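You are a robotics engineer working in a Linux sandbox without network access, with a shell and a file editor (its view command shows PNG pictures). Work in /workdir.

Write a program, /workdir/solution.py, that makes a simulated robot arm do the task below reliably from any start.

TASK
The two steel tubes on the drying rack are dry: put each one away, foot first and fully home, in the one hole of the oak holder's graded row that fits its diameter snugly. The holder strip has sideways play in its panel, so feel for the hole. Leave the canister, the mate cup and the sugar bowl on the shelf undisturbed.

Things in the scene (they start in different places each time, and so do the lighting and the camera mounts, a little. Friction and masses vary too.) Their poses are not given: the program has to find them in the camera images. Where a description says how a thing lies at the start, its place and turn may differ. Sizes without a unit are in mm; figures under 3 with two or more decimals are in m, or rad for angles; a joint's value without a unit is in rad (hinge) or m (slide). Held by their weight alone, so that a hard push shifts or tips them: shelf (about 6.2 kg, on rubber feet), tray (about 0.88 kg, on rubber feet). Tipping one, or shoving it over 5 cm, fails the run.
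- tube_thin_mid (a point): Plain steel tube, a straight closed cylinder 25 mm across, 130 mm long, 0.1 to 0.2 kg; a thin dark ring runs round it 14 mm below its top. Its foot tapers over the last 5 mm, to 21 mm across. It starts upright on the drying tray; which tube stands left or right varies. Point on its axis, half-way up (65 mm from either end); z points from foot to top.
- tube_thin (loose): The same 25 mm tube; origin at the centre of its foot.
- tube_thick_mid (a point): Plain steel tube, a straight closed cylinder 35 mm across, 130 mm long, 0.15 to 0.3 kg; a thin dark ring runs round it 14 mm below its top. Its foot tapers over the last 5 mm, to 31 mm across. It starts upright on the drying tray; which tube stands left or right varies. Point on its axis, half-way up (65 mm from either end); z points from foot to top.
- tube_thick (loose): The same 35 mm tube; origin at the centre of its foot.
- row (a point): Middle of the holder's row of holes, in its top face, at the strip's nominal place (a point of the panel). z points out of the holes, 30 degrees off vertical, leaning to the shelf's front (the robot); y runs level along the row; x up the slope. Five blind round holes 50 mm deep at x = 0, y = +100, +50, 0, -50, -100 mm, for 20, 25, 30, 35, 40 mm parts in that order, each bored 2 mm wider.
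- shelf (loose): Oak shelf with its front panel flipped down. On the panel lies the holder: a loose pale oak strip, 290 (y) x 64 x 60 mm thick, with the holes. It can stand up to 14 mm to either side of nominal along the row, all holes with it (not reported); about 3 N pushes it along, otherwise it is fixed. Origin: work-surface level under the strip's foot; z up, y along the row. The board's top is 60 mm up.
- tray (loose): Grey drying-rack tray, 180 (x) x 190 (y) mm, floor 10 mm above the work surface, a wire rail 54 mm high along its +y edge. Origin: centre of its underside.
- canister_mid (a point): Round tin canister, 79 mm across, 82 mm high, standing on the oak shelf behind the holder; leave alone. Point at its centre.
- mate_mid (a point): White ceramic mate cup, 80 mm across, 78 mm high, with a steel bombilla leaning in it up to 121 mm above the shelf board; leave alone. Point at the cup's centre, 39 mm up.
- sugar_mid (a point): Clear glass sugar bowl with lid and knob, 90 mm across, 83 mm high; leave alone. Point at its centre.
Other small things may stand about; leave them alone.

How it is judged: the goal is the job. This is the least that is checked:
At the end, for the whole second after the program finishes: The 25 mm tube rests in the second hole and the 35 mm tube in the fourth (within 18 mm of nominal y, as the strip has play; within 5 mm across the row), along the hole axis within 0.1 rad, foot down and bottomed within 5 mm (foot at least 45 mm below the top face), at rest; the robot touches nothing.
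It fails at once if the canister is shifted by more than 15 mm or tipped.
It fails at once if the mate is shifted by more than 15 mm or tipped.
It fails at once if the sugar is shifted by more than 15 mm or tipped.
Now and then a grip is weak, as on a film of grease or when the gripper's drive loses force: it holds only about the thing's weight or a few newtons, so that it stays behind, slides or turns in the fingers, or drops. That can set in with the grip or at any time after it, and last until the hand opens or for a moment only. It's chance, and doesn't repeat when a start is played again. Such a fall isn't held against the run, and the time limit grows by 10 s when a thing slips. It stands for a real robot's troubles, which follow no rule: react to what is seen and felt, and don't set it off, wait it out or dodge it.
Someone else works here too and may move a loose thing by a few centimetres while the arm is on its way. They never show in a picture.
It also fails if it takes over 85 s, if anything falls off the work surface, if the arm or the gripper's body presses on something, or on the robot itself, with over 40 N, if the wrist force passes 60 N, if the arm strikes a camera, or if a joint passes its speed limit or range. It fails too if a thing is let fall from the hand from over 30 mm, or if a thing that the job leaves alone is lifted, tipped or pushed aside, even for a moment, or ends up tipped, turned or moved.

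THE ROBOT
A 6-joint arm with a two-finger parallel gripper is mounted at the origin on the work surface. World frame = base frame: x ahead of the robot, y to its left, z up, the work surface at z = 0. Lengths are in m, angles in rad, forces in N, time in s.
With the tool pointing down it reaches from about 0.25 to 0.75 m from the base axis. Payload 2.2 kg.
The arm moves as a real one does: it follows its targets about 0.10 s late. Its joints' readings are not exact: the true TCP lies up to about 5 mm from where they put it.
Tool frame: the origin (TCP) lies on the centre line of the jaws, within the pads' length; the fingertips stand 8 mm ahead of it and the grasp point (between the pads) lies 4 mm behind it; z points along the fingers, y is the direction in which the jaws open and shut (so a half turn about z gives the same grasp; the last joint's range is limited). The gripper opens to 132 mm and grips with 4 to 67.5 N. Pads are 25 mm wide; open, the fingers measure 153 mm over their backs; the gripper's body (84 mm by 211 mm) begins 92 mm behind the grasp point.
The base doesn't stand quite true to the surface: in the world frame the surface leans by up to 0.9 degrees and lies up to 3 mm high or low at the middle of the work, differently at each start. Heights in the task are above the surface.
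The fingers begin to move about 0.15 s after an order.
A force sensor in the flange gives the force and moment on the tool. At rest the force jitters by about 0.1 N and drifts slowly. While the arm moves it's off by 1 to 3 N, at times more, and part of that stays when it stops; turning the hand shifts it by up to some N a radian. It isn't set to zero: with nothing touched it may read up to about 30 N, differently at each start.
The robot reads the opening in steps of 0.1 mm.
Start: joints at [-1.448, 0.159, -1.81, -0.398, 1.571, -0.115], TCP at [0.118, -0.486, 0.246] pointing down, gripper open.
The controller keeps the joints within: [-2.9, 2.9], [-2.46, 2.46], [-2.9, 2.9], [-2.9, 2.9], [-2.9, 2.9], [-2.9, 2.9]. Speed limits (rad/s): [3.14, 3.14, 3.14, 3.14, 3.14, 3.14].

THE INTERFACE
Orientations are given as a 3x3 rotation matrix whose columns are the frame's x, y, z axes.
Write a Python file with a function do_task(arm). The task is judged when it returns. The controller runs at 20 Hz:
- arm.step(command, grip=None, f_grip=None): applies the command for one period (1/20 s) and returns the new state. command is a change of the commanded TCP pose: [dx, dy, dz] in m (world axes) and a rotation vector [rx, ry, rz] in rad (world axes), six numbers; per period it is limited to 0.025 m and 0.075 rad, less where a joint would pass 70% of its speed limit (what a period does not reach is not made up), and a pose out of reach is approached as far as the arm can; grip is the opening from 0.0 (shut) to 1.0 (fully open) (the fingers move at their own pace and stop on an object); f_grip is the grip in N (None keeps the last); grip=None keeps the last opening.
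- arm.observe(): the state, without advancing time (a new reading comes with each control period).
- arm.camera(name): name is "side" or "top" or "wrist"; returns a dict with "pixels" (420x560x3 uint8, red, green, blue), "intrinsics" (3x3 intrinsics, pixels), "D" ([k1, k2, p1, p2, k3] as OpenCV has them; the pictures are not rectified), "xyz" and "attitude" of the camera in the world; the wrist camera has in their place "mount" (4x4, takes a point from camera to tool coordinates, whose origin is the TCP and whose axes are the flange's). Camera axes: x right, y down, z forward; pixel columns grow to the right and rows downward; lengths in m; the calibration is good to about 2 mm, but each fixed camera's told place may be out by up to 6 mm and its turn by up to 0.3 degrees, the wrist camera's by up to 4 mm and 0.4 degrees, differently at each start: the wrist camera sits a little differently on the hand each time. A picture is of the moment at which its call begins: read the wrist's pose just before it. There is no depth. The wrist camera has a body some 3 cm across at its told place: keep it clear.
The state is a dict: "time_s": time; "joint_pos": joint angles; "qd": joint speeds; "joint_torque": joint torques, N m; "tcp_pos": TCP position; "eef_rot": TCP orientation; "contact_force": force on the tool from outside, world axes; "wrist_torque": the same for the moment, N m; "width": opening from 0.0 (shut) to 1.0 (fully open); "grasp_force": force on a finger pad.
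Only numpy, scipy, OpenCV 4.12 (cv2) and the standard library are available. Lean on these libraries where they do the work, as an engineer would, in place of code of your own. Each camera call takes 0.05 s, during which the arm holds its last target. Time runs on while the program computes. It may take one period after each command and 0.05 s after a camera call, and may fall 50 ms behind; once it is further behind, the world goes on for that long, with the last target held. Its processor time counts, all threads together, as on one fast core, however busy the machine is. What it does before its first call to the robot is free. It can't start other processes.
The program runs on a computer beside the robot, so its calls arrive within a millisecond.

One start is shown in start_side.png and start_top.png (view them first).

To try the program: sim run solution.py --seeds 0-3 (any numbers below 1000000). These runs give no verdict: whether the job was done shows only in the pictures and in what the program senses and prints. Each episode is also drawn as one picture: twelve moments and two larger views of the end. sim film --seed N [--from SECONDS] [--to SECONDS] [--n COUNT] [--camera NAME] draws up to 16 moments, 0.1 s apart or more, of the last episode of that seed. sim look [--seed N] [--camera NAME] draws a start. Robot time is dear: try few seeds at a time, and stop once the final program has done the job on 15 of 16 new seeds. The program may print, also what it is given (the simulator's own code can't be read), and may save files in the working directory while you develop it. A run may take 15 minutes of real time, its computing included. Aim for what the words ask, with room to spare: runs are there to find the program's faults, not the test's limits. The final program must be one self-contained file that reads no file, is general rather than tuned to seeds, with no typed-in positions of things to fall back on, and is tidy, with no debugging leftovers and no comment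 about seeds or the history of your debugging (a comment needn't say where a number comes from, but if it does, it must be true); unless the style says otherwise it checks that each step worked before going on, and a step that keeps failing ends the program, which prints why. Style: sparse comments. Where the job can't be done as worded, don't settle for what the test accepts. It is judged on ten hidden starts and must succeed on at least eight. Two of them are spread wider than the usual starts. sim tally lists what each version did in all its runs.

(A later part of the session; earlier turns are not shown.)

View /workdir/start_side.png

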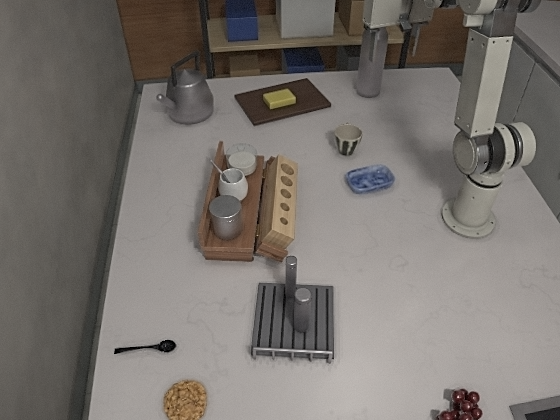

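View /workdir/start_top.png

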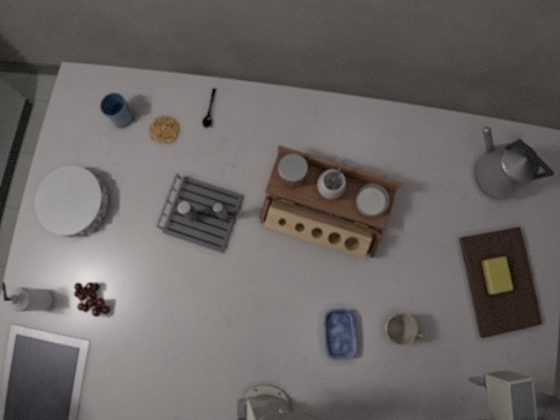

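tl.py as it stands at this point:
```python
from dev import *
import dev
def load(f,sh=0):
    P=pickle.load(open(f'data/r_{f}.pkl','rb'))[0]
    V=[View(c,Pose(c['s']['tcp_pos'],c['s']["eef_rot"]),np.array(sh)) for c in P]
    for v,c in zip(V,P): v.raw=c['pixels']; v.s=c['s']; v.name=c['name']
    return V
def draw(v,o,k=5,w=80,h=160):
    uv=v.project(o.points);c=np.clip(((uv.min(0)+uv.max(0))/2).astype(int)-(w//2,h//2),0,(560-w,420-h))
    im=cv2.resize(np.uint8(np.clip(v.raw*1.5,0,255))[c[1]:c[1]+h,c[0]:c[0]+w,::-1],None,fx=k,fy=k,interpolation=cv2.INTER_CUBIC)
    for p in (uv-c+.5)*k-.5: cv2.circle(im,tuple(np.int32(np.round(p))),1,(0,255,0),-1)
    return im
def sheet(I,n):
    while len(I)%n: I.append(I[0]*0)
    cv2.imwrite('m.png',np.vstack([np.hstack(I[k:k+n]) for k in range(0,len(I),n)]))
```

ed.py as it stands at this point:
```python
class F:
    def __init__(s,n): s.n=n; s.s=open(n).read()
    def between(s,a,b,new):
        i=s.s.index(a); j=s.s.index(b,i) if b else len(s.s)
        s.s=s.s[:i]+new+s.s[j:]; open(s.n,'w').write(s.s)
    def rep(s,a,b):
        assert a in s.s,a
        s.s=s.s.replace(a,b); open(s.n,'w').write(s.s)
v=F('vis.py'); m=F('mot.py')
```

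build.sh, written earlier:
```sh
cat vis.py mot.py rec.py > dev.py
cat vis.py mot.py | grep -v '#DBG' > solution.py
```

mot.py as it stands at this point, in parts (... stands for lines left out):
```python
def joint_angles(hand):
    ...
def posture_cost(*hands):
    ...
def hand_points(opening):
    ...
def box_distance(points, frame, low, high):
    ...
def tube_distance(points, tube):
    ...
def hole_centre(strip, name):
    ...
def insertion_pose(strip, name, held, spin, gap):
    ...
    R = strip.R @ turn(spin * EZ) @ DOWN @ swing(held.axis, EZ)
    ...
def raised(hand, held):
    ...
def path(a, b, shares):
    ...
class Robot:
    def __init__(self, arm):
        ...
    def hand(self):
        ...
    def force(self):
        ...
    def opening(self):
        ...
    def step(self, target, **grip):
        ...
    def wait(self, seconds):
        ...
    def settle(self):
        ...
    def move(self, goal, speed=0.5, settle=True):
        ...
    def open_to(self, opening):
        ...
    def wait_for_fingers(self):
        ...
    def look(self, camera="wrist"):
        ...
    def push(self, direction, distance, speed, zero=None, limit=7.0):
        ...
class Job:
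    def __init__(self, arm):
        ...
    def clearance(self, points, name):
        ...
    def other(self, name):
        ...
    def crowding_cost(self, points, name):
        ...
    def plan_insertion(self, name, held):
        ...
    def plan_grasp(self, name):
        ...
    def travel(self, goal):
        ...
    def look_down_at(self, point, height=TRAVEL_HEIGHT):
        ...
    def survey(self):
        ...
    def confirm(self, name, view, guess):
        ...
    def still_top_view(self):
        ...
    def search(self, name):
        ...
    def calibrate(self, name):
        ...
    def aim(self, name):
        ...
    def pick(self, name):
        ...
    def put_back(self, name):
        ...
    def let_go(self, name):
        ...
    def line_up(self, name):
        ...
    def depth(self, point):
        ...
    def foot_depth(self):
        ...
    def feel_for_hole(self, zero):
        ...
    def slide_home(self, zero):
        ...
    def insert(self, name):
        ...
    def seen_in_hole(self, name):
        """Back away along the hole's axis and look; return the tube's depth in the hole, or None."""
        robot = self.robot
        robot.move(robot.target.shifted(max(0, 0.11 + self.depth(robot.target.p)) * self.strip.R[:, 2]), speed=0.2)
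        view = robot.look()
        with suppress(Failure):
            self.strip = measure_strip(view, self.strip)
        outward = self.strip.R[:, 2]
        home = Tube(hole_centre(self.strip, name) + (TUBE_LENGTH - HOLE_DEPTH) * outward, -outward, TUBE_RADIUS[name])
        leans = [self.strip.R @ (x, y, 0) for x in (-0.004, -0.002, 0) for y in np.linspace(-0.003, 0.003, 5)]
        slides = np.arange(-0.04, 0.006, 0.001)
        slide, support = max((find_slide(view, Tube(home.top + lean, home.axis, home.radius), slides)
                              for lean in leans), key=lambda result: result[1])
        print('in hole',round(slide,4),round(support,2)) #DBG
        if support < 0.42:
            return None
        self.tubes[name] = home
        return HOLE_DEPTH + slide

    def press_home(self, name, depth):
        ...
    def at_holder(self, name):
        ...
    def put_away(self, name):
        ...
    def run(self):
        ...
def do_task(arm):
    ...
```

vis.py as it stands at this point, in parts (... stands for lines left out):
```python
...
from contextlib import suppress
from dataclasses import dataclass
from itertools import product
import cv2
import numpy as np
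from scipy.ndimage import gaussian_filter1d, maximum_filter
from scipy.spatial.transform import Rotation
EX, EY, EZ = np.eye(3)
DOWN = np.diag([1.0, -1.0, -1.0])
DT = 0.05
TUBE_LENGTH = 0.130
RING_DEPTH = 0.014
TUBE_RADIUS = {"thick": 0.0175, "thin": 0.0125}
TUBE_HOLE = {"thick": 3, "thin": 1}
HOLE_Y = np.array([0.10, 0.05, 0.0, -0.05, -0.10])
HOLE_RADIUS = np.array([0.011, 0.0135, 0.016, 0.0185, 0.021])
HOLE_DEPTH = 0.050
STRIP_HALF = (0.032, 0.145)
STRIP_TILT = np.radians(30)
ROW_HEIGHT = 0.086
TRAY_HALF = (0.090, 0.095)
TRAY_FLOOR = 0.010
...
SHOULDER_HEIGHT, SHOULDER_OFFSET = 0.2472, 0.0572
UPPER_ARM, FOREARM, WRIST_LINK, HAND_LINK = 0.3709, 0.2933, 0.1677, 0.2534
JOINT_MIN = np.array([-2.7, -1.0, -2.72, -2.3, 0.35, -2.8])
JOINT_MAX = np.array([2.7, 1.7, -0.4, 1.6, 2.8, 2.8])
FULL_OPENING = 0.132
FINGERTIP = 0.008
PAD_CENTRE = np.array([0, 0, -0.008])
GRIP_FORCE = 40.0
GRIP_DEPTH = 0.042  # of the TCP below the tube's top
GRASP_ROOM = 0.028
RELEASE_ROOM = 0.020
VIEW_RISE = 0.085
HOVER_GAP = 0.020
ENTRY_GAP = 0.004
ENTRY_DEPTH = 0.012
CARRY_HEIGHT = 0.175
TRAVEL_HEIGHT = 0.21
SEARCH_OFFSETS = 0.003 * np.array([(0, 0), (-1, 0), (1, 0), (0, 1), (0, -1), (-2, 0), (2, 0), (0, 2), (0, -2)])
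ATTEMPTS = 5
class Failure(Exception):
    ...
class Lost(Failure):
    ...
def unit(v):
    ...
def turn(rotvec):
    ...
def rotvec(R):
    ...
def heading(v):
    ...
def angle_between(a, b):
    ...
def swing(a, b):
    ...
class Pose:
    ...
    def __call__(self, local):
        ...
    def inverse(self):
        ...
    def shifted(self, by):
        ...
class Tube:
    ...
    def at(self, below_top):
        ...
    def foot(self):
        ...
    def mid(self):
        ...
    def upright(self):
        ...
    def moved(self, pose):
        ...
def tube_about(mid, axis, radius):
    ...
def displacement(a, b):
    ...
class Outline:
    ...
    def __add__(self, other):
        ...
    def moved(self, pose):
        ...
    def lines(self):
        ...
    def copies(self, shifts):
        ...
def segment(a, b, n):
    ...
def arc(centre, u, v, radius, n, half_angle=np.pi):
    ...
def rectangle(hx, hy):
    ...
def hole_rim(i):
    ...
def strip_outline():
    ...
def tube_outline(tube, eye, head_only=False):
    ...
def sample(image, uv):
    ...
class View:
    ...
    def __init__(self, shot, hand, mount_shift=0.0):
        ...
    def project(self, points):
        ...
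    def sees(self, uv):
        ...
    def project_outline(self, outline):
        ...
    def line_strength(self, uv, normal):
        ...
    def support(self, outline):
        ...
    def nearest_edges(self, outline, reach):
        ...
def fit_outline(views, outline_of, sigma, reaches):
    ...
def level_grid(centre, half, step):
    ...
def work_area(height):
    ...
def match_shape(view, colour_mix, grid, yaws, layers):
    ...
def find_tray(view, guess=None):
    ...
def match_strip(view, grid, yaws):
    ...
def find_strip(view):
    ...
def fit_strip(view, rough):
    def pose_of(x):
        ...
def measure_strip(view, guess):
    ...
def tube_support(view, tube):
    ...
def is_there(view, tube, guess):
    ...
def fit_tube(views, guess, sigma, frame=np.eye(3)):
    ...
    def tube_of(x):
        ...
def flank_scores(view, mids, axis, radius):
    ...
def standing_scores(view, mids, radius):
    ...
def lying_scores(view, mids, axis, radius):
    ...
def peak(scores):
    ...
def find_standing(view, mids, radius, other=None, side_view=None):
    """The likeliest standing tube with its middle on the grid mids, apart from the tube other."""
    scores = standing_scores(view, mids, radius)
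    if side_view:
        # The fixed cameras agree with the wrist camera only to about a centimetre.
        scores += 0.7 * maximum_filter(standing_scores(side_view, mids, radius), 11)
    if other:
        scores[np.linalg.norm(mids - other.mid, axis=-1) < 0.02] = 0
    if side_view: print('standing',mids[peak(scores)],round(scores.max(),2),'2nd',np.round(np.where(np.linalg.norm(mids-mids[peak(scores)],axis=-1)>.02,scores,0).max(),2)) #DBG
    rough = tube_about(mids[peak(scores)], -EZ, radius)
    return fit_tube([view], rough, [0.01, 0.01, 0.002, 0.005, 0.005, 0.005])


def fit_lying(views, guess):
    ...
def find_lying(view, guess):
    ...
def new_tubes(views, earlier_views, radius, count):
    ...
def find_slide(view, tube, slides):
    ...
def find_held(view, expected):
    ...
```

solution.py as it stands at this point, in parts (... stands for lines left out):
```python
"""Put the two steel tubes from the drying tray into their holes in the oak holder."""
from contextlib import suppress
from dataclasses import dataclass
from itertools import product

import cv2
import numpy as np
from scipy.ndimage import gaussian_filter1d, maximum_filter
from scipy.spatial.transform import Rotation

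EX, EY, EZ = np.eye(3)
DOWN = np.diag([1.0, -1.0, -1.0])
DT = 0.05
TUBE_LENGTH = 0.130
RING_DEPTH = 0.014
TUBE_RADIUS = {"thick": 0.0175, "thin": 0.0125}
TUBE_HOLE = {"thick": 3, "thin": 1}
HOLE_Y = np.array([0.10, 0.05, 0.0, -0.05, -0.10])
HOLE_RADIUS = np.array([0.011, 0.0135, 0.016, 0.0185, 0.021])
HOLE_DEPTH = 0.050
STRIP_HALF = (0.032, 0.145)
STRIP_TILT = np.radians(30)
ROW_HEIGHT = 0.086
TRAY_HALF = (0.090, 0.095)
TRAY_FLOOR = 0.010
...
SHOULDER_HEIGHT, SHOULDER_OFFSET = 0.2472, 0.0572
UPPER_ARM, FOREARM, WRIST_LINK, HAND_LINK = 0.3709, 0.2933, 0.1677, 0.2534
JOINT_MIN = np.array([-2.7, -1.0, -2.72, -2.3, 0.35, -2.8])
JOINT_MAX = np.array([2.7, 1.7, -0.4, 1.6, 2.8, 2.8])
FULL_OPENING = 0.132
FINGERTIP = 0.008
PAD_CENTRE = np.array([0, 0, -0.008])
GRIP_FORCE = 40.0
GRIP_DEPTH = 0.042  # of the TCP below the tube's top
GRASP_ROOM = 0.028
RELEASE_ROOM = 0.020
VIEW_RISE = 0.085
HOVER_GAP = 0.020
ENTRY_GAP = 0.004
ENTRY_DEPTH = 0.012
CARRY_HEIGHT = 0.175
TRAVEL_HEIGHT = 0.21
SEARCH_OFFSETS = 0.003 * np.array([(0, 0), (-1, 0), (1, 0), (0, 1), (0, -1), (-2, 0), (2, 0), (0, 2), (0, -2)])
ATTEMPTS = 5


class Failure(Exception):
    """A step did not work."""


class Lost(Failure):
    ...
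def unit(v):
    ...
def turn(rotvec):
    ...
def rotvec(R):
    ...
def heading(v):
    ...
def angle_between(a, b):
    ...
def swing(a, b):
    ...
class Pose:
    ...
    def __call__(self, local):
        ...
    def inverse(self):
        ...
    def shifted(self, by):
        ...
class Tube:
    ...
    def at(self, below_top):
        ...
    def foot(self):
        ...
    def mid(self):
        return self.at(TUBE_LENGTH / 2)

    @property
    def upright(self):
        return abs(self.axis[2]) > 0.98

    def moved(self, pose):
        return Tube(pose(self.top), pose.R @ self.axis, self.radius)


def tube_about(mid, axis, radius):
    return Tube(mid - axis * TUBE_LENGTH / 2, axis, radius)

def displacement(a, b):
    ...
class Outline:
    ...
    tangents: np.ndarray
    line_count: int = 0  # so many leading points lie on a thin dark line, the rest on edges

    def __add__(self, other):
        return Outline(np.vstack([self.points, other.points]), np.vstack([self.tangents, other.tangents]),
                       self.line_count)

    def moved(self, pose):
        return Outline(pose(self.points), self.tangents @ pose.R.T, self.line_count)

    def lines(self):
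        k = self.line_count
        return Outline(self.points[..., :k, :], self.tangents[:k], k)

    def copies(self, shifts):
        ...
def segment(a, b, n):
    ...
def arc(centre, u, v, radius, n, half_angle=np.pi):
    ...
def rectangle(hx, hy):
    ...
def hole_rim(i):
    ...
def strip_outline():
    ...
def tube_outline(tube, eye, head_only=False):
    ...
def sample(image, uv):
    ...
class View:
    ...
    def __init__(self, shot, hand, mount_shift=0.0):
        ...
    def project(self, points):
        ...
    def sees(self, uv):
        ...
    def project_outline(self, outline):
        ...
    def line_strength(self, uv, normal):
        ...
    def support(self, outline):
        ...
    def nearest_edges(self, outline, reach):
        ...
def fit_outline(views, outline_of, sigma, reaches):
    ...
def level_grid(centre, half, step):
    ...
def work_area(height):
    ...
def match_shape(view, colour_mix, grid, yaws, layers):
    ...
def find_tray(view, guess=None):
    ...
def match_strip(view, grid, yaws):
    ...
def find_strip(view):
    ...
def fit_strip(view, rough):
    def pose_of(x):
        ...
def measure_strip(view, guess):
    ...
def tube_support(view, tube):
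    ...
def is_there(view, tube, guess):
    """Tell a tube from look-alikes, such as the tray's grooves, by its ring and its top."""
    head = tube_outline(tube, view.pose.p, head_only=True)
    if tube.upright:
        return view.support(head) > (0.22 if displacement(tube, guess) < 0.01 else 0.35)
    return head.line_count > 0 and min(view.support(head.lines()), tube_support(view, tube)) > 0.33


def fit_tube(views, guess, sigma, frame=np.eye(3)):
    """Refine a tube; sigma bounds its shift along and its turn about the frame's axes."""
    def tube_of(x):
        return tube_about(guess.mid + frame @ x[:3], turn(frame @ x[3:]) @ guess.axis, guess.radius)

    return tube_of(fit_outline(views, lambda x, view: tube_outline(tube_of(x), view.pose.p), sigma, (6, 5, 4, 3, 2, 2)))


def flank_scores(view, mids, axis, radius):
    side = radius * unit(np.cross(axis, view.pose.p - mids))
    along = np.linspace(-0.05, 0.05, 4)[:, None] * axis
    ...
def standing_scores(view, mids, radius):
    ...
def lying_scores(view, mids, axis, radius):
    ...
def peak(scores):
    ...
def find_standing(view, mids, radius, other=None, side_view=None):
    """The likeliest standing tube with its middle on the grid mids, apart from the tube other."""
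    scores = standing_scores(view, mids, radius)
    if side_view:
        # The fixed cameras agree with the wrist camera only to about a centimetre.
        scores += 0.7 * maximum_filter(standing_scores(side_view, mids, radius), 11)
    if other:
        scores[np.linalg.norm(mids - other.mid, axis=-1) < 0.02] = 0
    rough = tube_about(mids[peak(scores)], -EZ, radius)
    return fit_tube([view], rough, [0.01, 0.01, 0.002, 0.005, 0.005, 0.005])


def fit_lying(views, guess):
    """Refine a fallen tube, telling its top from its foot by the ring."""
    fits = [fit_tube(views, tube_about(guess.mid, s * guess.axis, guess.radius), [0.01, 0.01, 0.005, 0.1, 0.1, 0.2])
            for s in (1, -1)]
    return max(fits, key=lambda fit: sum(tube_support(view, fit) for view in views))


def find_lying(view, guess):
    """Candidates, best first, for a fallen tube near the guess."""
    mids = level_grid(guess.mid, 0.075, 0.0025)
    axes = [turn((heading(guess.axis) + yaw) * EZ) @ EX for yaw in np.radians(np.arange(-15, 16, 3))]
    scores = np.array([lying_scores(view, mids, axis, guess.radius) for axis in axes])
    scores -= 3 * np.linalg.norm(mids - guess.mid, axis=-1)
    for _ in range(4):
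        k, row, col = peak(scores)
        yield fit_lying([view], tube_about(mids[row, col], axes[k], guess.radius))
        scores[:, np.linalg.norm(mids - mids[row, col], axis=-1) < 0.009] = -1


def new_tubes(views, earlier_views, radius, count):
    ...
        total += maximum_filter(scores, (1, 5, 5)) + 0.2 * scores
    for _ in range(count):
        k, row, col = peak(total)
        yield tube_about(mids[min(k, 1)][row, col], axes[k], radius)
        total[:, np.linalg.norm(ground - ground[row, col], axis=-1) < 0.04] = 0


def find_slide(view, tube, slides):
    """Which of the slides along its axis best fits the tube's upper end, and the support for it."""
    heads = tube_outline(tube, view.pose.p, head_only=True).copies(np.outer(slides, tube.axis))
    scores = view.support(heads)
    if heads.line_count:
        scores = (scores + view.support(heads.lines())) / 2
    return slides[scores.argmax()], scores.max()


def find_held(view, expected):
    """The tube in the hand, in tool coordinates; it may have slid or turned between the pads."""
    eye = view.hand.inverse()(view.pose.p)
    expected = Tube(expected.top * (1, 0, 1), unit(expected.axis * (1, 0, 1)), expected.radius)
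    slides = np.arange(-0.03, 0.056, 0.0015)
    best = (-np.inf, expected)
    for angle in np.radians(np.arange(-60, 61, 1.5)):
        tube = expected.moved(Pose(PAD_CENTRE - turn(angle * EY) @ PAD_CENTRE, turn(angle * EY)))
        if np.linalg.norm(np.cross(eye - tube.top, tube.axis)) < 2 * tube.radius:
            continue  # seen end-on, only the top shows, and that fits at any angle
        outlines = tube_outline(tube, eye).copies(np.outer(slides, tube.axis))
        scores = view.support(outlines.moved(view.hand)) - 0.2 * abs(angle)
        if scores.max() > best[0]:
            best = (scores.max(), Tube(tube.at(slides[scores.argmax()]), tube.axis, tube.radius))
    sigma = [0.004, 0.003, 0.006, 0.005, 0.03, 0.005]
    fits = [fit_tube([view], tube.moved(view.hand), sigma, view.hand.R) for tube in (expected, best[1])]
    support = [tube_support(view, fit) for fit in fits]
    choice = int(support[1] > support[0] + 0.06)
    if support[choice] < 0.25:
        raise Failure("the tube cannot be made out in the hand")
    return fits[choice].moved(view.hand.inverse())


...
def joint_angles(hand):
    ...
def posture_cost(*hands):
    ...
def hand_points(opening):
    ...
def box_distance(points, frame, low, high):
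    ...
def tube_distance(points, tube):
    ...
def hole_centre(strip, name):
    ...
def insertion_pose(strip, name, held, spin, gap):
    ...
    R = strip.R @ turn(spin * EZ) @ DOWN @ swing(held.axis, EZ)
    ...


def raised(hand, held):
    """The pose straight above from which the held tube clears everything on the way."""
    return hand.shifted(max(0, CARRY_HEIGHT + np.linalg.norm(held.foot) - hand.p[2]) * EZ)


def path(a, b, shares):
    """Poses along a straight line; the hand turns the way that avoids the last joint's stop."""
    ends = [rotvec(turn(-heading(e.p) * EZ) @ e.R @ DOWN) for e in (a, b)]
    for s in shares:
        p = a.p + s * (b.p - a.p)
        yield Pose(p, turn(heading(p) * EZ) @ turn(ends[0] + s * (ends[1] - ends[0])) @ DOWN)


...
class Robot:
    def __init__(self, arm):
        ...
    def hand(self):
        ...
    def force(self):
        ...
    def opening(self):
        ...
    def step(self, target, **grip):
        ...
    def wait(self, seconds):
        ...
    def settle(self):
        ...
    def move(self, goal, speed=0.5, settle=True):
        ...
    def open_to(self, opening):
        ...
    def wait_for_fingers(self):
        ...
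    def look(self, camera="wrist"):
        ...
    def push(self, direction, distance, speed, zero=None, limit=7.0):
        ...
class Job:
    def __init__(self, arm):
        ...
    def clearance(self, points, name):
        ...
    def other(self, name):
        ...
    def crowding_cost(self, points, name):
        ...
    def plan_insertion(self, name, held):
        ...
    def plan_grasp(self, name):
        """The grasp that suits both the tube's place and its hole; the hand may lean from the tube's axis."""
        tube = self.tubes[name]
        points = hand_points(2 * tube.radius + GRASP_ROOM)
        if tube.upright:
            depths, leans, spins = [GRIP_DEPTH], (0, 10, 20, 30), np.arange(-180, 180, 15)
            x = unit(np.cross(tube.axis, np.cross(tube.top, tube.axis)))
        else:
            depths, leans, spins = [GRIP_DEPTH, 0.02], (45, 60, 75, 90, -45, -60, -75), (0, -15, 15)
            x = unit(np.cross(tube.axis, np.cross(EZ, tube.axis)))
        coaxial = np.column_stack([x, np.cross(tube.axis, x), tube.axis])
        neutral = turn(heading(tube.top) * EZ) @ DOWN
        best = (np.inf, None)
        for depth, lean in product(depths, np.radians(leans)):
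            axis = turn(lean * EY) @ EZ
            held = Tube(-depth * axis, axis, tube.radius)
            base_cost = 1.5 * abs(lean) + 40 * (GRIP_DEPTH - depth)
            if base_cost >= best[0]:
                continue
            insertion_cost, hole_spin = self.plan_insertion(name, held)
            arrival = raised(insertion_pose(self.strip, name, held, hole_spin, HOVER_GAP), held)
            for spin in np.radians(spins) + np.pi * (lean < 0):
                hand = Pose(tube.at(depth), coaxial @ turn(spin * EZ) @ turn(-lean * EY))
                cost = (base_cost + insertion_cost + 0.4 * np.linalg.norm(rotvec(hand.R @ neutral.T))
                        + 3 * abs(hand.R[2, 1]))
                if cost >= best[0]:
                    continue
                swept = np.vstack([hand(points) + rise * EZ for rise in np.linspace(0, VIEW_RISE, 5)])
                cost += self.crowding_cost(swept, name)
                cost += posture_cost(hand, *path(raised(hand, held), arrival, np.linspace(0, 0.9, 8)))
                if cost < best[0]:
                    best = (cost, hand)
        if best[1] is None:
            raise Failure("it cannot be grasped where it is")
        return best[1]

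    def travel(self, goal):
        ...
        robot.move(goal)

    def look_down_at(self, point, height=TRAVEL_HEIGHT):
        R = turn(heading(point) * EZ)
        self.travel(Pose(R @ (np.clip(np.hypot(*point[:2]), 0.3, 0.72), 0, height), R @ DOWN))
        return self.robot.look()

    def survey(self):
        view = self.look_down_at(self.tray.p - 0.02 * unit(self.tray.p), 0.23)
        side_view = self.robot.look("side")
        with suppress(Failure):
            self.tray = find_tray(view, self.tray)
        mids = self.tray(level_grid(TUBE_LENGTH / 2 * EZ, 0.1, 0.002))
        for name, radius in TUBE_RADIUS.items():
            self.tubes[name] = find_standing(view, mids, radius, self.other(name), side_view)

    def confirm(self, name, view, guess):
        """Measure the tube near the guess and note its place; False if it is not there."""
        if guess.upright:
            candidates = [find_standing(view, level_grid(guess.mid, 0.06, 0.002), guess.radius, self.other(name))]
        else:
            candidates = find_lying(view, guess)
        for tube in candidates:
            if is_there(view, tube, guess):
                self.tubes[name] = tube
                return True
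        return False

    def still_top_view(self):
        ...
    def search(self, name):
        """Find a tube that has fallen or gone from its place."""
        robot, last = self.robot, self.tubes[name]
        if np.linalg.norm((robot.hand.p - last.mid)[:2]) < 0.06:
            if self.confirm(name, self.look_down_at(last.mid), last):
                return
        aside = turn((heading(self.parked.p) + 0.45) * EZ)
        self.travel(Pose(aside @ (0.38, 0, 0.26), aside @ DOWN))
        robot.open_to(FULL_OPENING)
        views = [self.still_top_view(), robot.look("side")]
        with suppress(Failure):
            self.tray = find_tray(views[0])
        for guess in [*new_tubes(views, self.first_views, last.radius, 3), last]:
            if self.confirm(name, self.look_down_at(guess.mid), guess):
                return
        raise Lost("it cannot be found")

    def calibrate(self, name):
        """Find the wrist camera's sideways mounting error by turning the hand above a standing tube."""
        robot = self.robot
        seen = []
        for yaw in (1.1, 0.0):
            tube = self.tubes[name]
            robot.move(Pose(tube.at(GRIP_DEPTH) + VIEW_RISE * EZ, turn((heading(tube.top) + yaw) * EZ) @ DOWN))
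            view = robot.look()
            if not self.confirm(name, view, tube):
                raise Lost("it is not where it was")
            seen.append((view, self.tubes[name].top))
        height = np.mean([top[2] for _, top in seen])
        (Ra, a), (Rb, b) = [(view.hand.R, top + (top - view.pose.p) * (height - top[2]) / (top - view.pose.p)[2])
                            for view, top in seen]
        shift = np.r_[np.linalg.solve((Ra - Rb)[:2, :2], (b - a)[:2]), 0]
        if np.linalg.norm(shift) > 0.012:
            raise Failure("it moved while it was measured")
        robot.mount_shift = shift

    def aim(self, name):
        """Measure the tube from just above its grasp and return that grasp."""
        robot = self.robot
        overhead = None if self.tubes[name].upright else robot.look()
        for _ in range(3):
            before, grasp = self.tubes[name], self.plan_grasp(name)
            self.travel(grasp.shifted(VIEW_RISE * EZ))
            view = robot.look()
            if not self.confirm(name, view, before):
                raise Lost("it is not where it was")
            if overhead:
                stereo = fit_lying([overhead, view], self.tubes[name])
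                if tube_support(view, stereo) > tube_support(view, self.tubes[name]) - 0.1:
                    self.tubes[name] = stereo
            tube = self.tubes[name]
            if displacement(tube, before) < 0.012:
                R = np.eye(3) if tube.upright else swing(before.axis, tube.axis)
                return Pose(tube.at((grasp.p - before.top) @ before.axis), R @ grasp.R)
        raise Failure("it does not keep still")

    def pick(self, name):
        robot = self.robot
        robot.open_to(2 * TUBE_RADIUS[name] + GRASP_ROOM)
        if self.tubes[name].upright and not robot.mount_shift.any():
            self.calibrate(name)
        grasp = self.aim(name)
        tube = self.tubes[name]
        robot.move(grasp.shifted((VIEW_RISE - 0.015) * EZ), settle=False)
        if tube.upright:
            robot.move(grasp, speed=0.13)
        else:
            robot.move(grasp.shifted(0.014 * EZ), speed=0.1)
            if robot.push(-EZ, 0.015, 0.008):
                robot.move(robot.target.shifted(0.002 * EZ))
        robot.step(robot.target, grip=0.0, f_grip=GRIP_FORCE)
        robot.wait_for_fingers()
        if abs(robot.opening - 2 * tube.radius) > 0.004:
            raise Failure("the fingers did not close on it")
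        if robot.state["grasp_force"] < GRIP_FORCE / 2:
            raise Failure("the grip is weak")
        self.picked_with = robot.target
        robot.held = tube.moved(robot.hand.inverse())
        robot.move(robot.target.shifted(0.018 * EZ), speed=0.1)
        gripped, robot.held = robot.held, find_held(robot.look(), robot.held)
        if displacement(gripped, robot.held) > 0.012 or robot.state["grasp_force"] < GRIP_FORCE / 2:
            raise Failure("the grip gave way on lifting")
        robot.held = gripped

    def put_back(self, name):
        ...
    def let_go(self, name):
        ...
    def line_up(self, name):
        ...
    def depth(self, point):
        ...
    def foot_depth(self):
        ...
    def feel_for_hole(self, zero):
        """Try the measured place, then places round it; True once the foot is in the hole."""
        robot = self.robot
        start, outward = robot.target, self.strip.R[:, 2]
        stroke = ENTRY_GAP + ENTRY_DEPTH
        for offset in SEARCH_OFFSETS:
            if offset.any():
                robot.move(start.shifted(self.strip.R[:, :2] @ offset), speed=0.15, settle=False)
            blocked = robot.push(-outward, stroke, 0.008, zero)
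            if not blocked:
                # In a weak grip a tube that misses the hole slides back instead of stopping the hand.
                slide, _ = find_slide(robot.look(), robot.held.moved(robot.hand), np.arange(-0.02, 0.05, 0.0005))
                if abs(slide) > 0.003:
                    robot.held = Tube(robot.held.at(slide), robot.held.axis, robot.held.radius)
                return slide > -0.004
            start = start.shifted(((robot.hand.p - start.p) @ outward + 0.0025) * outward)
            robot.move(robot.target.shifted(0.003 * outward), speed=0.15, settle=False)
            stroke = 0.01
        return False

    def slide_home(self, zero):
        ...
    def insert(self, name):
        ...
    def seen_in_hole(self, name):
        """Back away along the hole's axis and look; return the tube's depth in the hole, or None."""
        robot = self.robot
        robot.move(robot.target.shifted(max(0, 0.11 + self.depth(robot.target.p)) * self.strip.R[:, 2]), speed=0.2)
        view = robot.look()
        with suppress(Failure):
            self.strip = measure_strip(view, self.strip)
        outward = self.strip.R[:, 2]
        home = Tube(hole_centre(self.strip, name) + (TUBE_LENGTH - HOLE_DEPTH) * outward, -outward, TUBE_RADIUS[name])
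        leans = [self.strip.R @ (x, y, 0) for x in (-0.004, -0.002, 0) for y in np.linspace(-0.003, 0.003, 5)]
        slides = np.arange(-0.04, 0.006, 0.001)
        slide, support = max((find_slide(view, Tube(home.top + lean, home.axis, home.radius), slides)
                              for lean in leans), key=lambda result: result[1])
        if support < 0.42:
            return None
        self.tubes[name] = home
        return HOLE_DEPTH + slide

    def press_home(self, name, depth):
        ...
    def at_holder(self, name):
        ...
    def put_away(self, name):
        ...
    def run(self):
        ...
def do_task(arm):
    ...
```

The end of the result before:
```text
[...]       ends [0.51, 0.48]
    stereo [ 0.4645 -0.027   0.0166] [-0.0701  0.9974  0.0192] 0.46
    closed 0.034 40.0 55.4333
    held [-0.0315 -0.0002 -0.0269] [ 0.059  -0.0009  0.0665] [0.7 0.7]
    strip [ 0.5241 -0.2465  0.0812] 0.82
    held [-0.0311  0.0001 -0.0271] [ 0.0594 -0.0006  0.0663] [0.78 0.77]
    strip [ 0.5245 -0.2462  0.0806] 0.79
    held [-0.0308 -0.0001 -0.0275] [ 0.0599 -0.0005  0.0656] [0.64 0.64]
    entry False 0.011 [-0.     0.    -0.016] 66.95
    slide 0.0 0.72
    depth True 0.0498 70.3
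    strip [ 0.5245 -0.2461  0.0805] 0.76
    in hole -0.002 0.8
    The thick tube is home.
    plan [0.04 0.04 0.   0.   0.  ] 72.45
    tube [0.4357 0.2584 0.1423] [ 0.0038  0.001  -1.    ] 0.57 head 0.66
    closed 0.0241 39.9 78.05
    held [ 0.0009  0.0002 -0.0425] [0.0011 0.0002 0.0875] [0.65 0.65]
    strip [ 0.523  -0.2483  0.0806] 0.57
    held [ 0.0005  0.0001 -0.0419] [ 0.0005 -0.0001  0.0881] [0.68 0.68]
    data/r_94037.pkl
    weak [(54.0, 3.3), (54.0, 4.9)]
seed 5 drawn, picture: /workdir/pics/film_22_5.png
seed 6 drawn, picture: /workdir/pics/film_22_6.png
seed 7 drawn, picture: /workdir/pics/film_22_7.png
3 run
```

```bash
cd /workdir; cp data/r_94037.pkl data/r_f7.pkl; cat > t6.py <<'E'
from tl import *
V=load('f7',(.0009,-.0007,0));print([(k,v.name[0],round(v.s['time_s'],1)) for k,v in enumerate(V)])
t=Tube(np.array([.4645,-.027,.0166]),unit(np.array([-.0701,.9974,.0192])),.0175)
I=[]
for i in (12,14,15,16):
    o=tube_outline(t,V[i].pose.p);print(V[i].support(o.lines()),V[i].support(o));I.append(draw(V[i],o,k=4,w=140,h=140))
V=load('85223',(-.0028,-.0029,0))
for v,n in ((V[11],'thick'),(V[-1],'thin')):
    s=measure_strip(v,find_strip(V[0]));z=s.R[:,2];t=Tube(hole_centre(s,n)+.08*z,-z,TUBE_RADIUS[n]);I.append(draw(v,tube_outline(t,v.pose.p,True),k=8,w=70,h=70))
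sheet(I,3)
E
python3 t6.py
```

View /workdir/m.png

```text
[(0, 't', 0.0), (1, 's', 0.1), (2, 'w', 4.5), (3, 's', 4.6), (4, 'w', 7.0), (5, 'w', 9.0), (6, 'w', 9.8), (7, 'w', 13.5), (8, 't', 19.1), (9, 't', 19.6), (10, 't', 20.0), (11, 's', 20.1), (12, 'w', 22.6), (13, 'w', 22.8), (14, 'w', 26.1), (15, 'w', 27.4), (16, 'w', 31.5), (17, 'w', 31.6), (18, 'w', 35.1), (19, 'w', 39.1), (20, 'w', 39.2), (21, 'w', 42.7), (22, 'w', 46.7), (23, 'w', 46.9), (24, 'w', 50.4), (25, 'w', 56.7), (26, 'w', 61.4), (27, 'w', 63.3), (28, 'w', 67.0), (29, 'w', 72.3), (30, 'w', 75.7), (31, 'w', 79.3), (32, 'w', 83.2)]
0.8006302677094936 0.5412593426804864
0.8491804003715515 0.4759776114241358
0.8739699460566044 0.48226709444323246
0.775428518652916 0.5041305684190707
strip [ 0.6418 -0.1941  0.0754] 0.68
strip [ 0.64   -0.1945  0.0765] 0.61
```

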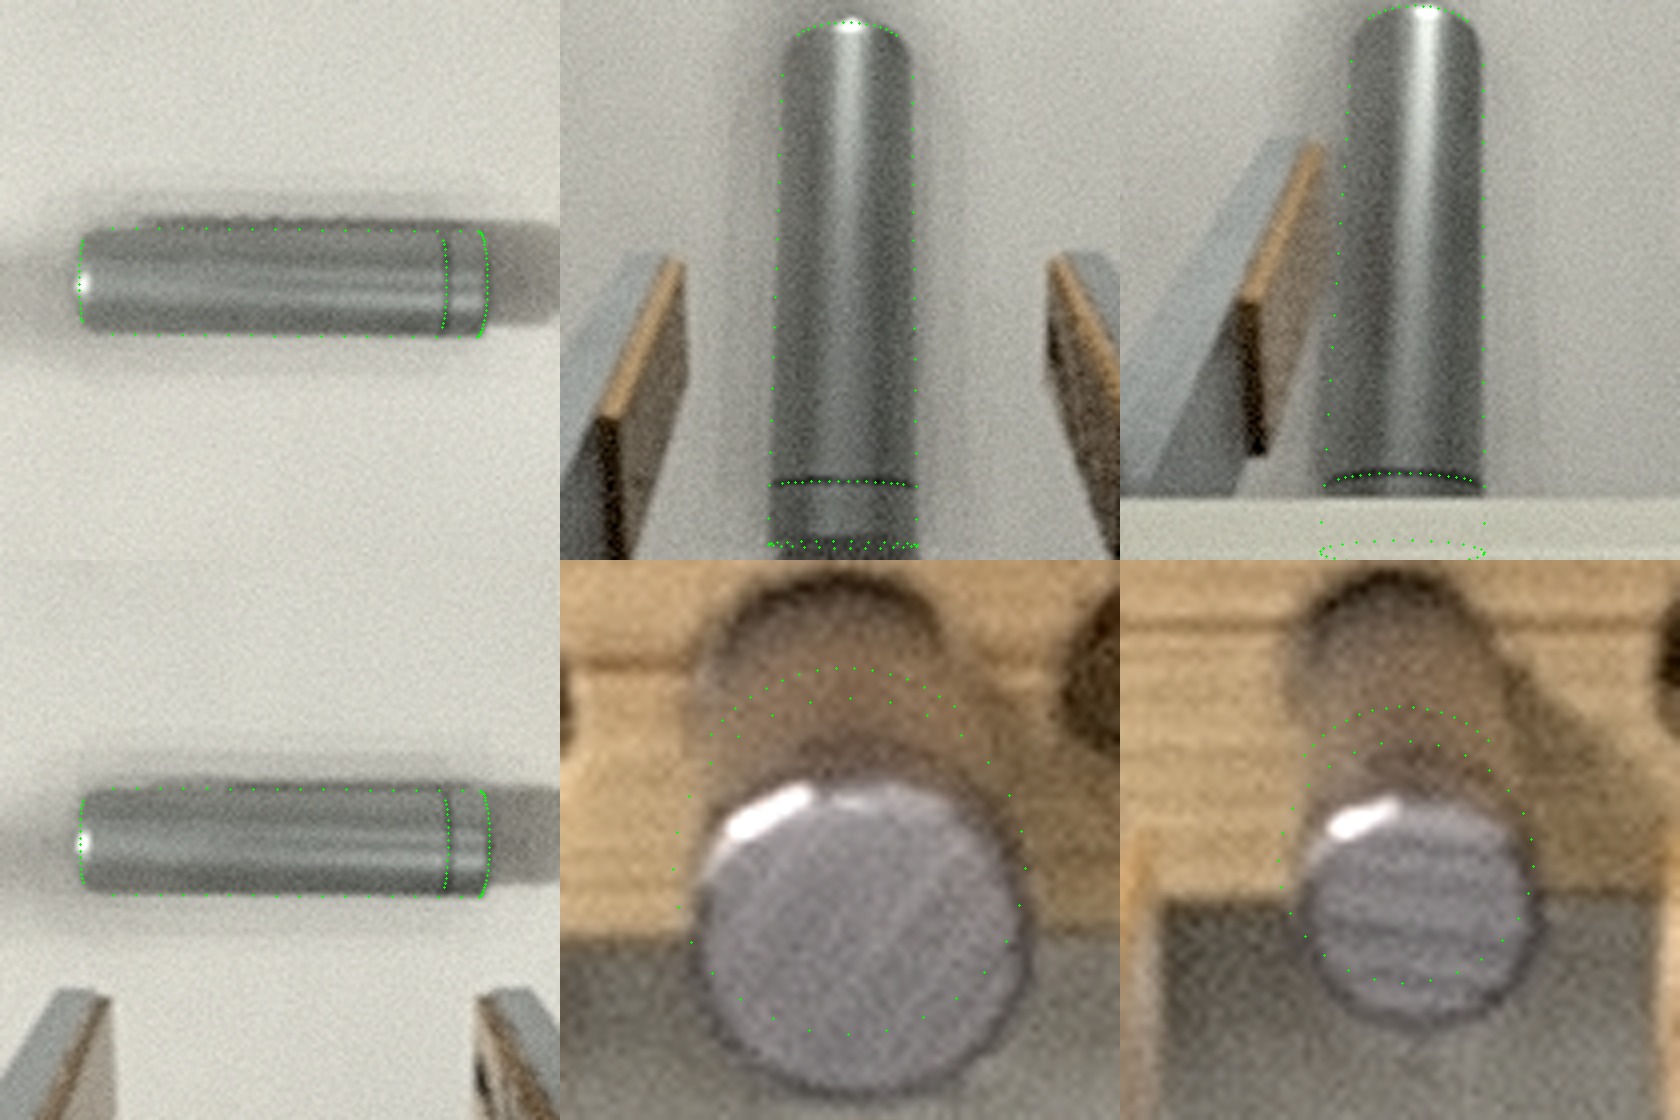

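```bash
cd /workdir; python3 - <<'E'
from ed import *
v.between("def find_slide","def find_held","")
v.between("def fit_lying","    mids = level_grid(guess.mid, 0.075",'''def find_slide(view, tube, slides, ring_weight=0.5):
    """Which of the slides along its axis best fits the tube's upper end, and the support for it."""
    heads = tube_outline(tube, view.pose.p, head_only=True).copies(np.outer(slides, tube.axis))
    scores = view.support(heads)
    if heads.line_count:
        scores += ring_weight * (view.support(heads.lines()) - scores)
    return slides[scores.argmax()], scores.max()


def fit_lying(view, guess):
    """Refine a fallen tube, telling its top from its foot by the ring."""
    guess = fit_tube([view], guess, [0.01, 0.01, 0.001, 0.01, 0.01, 0.2])
    ways = [tube_about(guess.mid, s * guess.axis, guess.radius) for s in (1, -1)]
    slides, supports = zip(*(find_slide(view, way, np.arange(-0.022, 0.022, 0.0005)) for way in ways))
    best = np.argmax(supports)
    print('  ends',np.round(supports,2)) #DBG
    return fit_tube([view], ways[best].slid(slides[best]), LYING_SIGMA, reaches=(3, 3, 2, 2))


def find_lying(view, guess):
    """Candidates, best first, for a fallen tube near the guess."""
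    yield fit_lying(view, guess)
''')
v.rep("fit_lying([view], tube_about","fit_lying(view, tube_about")
v.rep("frame=np.eye(3)):","frame=np.eye(3), reaches=(6, 5, 4, 3, 2, 2)):")
v.rep("sigma, (6, 5, 4, 3, 2, 2)))","sigma, reaches))")
v.rep('''    def moved(self, pose):
        return Tube(''','''    def slid(self, by):
        return Tube(self.at(by), self.axis, self.radius)

    def moved(self, pose):
        return Tube(''')
v.rep("Tube(tube.at(slides[scores.argmax()]), tube.axis, tube.radius)","tube.slid(slides[scores.argmax()])")
v.rep("ATTEMPTS = 5","LYING_SIGMA = (0.01, 0.01, 0.004, 0.06, 0.06, 0.2)\nATTEMPTS = 5")
v.rep("min(view.support(head.lines()), tube_support(view, tube)) > 0.33","view.support(head.lines()) > 0.5 and tube_support(view, tube) > 0.38")
m.rep("Tube(robot.held.at(slide), robot.held.axis, robot.held.radius)","robot.held.slid(slide)")
m.rep("stereo = fit_lying([overhead, view], self.tubes[name])","stereo = fit_tube([overhead, view], self.tubes[name], LYING_SIGMA)")
m.rep('''def path(a''','''def standoff(tube):
    """From a grasp to the place above it where the camera sees the tube's top end."""
    return VIEW_RISE * EZ - 0.025 * tube.axis * (1, 1, 0)


def path(a''')
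m.rep("hand(points) + rise * EZ for rise in np.linspace(0, VIEW_RISE, 5)","hand(points) + share * standoff(tube) for share in np.linspace(0, 1, 5)")
m.rep("self.travel(grasp.shifted(VIEW_RISE * EZ))","self.travel(grasp.shifted(standoff(before)))")
m.rep("grasp.shifted((VIEW_RISE - 0.015) * EZ)","grasp.shifted(0.8 * standoff(tube))")
m.rep("displacement(tube, before) < 0.012","displacement(tube, before) < 0.014")
m.between("        leans = [self","        print('in hole'",'''        # The tube leans down the slope in its hole.
        heads = [Tube(home.top + self.strip.R @ (x, y, 0), home.axis, home.radius)
                 for x in (-0.0055, -0.004, -0.002, 0) for y in np.linspace(-0.0045, 0.0045, 7)]
        slide, support = max((find_slide(view, head, np.arange(-0.04, 0.006, 0.001), ring_weight=0) for head in heads),
                             key=lambda result: result[1])
''')
m.rep("support < 0.42","support < 0.36")
m.between("    def survey","    def confirm",'''    def survey(self, names):
        """Find the named tubes standing on the tray."""
        view = self.look_down_at(self.tray.p - 0.02 * unit(self.tray.p), 0.23)
        side_view = self.robot.look("side")
        with suppress(Failure):
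            self.tray = find_tray(view, self.tray)
        mids = self.tray(level_grid(TUBE_LENGTH / 2 * EZ, 0.1, 0.002))
        readings = []
        for order in permutations(names):
            tubes, tube, total = {}, None, 0
            for name in order:
                tube, score = find_standing(view, mids, TUBE_RADIUS[name], tube, side_view)
                tubes[name] = tube
                total += score
            readings.append((total, tubes))
        print('survey',[(round(float(a),2),[t[n].top[:2] for n in names]) for a,t in readings]) #DBG
        self.tubes.update(max(readings, key=lambda reading: reading[0])[1])

''')
v.between("    if side_view: print","    rough =","")
v.rep("[0.01, 0.01, 0.002, 0.005, 0.005, 0.005])","[0.01, 0.01, 0.002, 0.005, 0.005, 0.005]), scores.max()")
v.rep("apart from the tube other.","apart from the tube other, and its score.")
m.rep("guess.radius, self.other(name))]","guess.radius, self.other(name))[0]]")
m.between("        for guess in [*new_tubes","    def calibrate",'''        for guess in new_tubes(views, self.first_views, last.radius, 3):
            if self.confirm(name, self.look_down_at(guess.mid), guess):
                return
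        self.survey([name])
        if not self.confirm(name, self.look_down_at(self.tubes[name].mid), self.tubes[name]):
            raise Lost("it cannot be found")

''')
v.rep("import product","import permutations, product")
E
sh build.sh; cat > t6.py <<'E'
from tl import *
for f,sh,ids,t in (('f7',(.0009,-.0007,0),(12,14,15,16,18,21),tube_about(np.array([.466,.046,.0225]),unit(np.array([.13,-1,0])),.0175)),
 ('e3',(.0004,-.0029,0),(-2,),tube_about(np.array([.278,.096,.0175]),turn(.39*EZ)@EX,.0125)),
 ('d2',(.0036,-.003,0),(10,),tube_about(np.array([.08,.29,.0225]),turn(1.05*EZ)@EX,.0175)),
 ('d2',0,(12,16,18),tube_about(np.array([.58,.3,.025]),turn(1.8*EZ)@EX,.0175)),('d4',0,(16,18),tube_about(np.array([.58,.25,.025]),turn(1.8*EZ)@EX,.0125))):
  V=load(f,sh)
  for i in ids:
    dev.print=lambda *a:None
    u=next((u for u in find_lying(V[i],t) if is_there(V[i],u,t)),None);print(f,i,u)
E
python3 t6.py; echo "{'94037':('drop',1,75),'67402':('drop',2,135)}" > cfg.txt; sim run dev.py --seeds 7-8
```

```text
f7 12 Tube(top=array([ 0.4747, -0.0255,  0.0168]), axis=array([-0.1534,  0.9872,  0.0428]), radius=0.0175)
f7 14 Tube(top=array([ 0.4644, -0.0268,  0.0174]), axis=array([-0.0689,  0.9975,  0.0166]), radius=0.0175)
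f7 15 Tube(top=array([ 0.4633, -0.0281,  0.0203]), axis=array([-0.0638,  0.998 , -0.0031]), radius=0.0175)
f7 16 Tube(top=array([ 0.4751, -0.0253,  0.0175]), axis=array([-0.1578,  0.9867,  0.0392]), radius=0.0175)
f7 18 Tube(top=array([ 0.4633, -0.0281,  0.0207]), axis=array([-0.0621,  0.9981, -0.006 ]), radius=0.0175)
f7 21 Tube(top=array([ 0.4634, -0.028 ,  0.0205]), axis=array([-0.0636,  0.998 , -0.0052]), radius=0.0175)
e3 -2 Tube(top=array([0.2214, 0.0736, 0.0132]), axis=array([0.9172, 0.3979, 0.0222]), radius=0.0125)
d2 10 Tube(top=array([-0.0176,  0.2734,  0.0194]), axis=array([ 0.4762,  0.8793, -0.0073]), radius=0.0175)
d2 12 Tube(top=array([0.6432, 0.1994, 0.0289]), axis=array([-0.1896,  0.9819,  0.0025]), radius=0.0175)
d2 16 None
d2 18 None
d4 16 None
d4 18 None
seed 7: ran (1.87 s, 0.47 s of it while the program computed)
  peaks (forces smoothed over 0.04 s; joint_speed as a share of its limit): {'wrist_N': 0.02, 'joint_speed': 0.0}
  printed:
    tray [0.476 0.312 0.01 ] 0.74
    Traceback (most recent call last):
      File "/workdir/dev.py", line 1144, in do_task
        try: _do(r)
             ~~~^^^
      File "/workdir/dev.py", line 1118, in do_task
        Job(arm).run()
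        ~~~~~~~~~~~~^^
      File "/workdir/dev.py", line 1110, in run
        self.survey()
        ~~~~~~~~~~~^^
    TypeError: Job.survey() missing 1 required positional argument: 'names'
    
    data/r_94037.pkl
    weak []
seed 8: ran (1.89 s, 0.49 s of it while the program computed)
  peaks (forces smoothed over 0.04 s; joint_speed as a share of its limit): {'wrist_N': 0.18, 'joint_speed': 0.0}
  printed:
    tray [0.452 0.156 0.01 ] 0.68
    Traceback (most recent call last):
      File "/workdir/dev.py", line 1144, in do_task
        try: _do(r)
             ~~~^^^
      File "/workdir/dev.py", line 1118, in do_task
        Job(arm).run()
        ~~~~~~~~~~~~^^
      File "/workdir/dev.py", line 1110, in run
        self.survey()
        ~~~~~~~~~~~^^
    TypeError: Job.survey() missing 1 required positional argument: 'names'
    
    data/r_67402.pkl
    weak []
2 run
```

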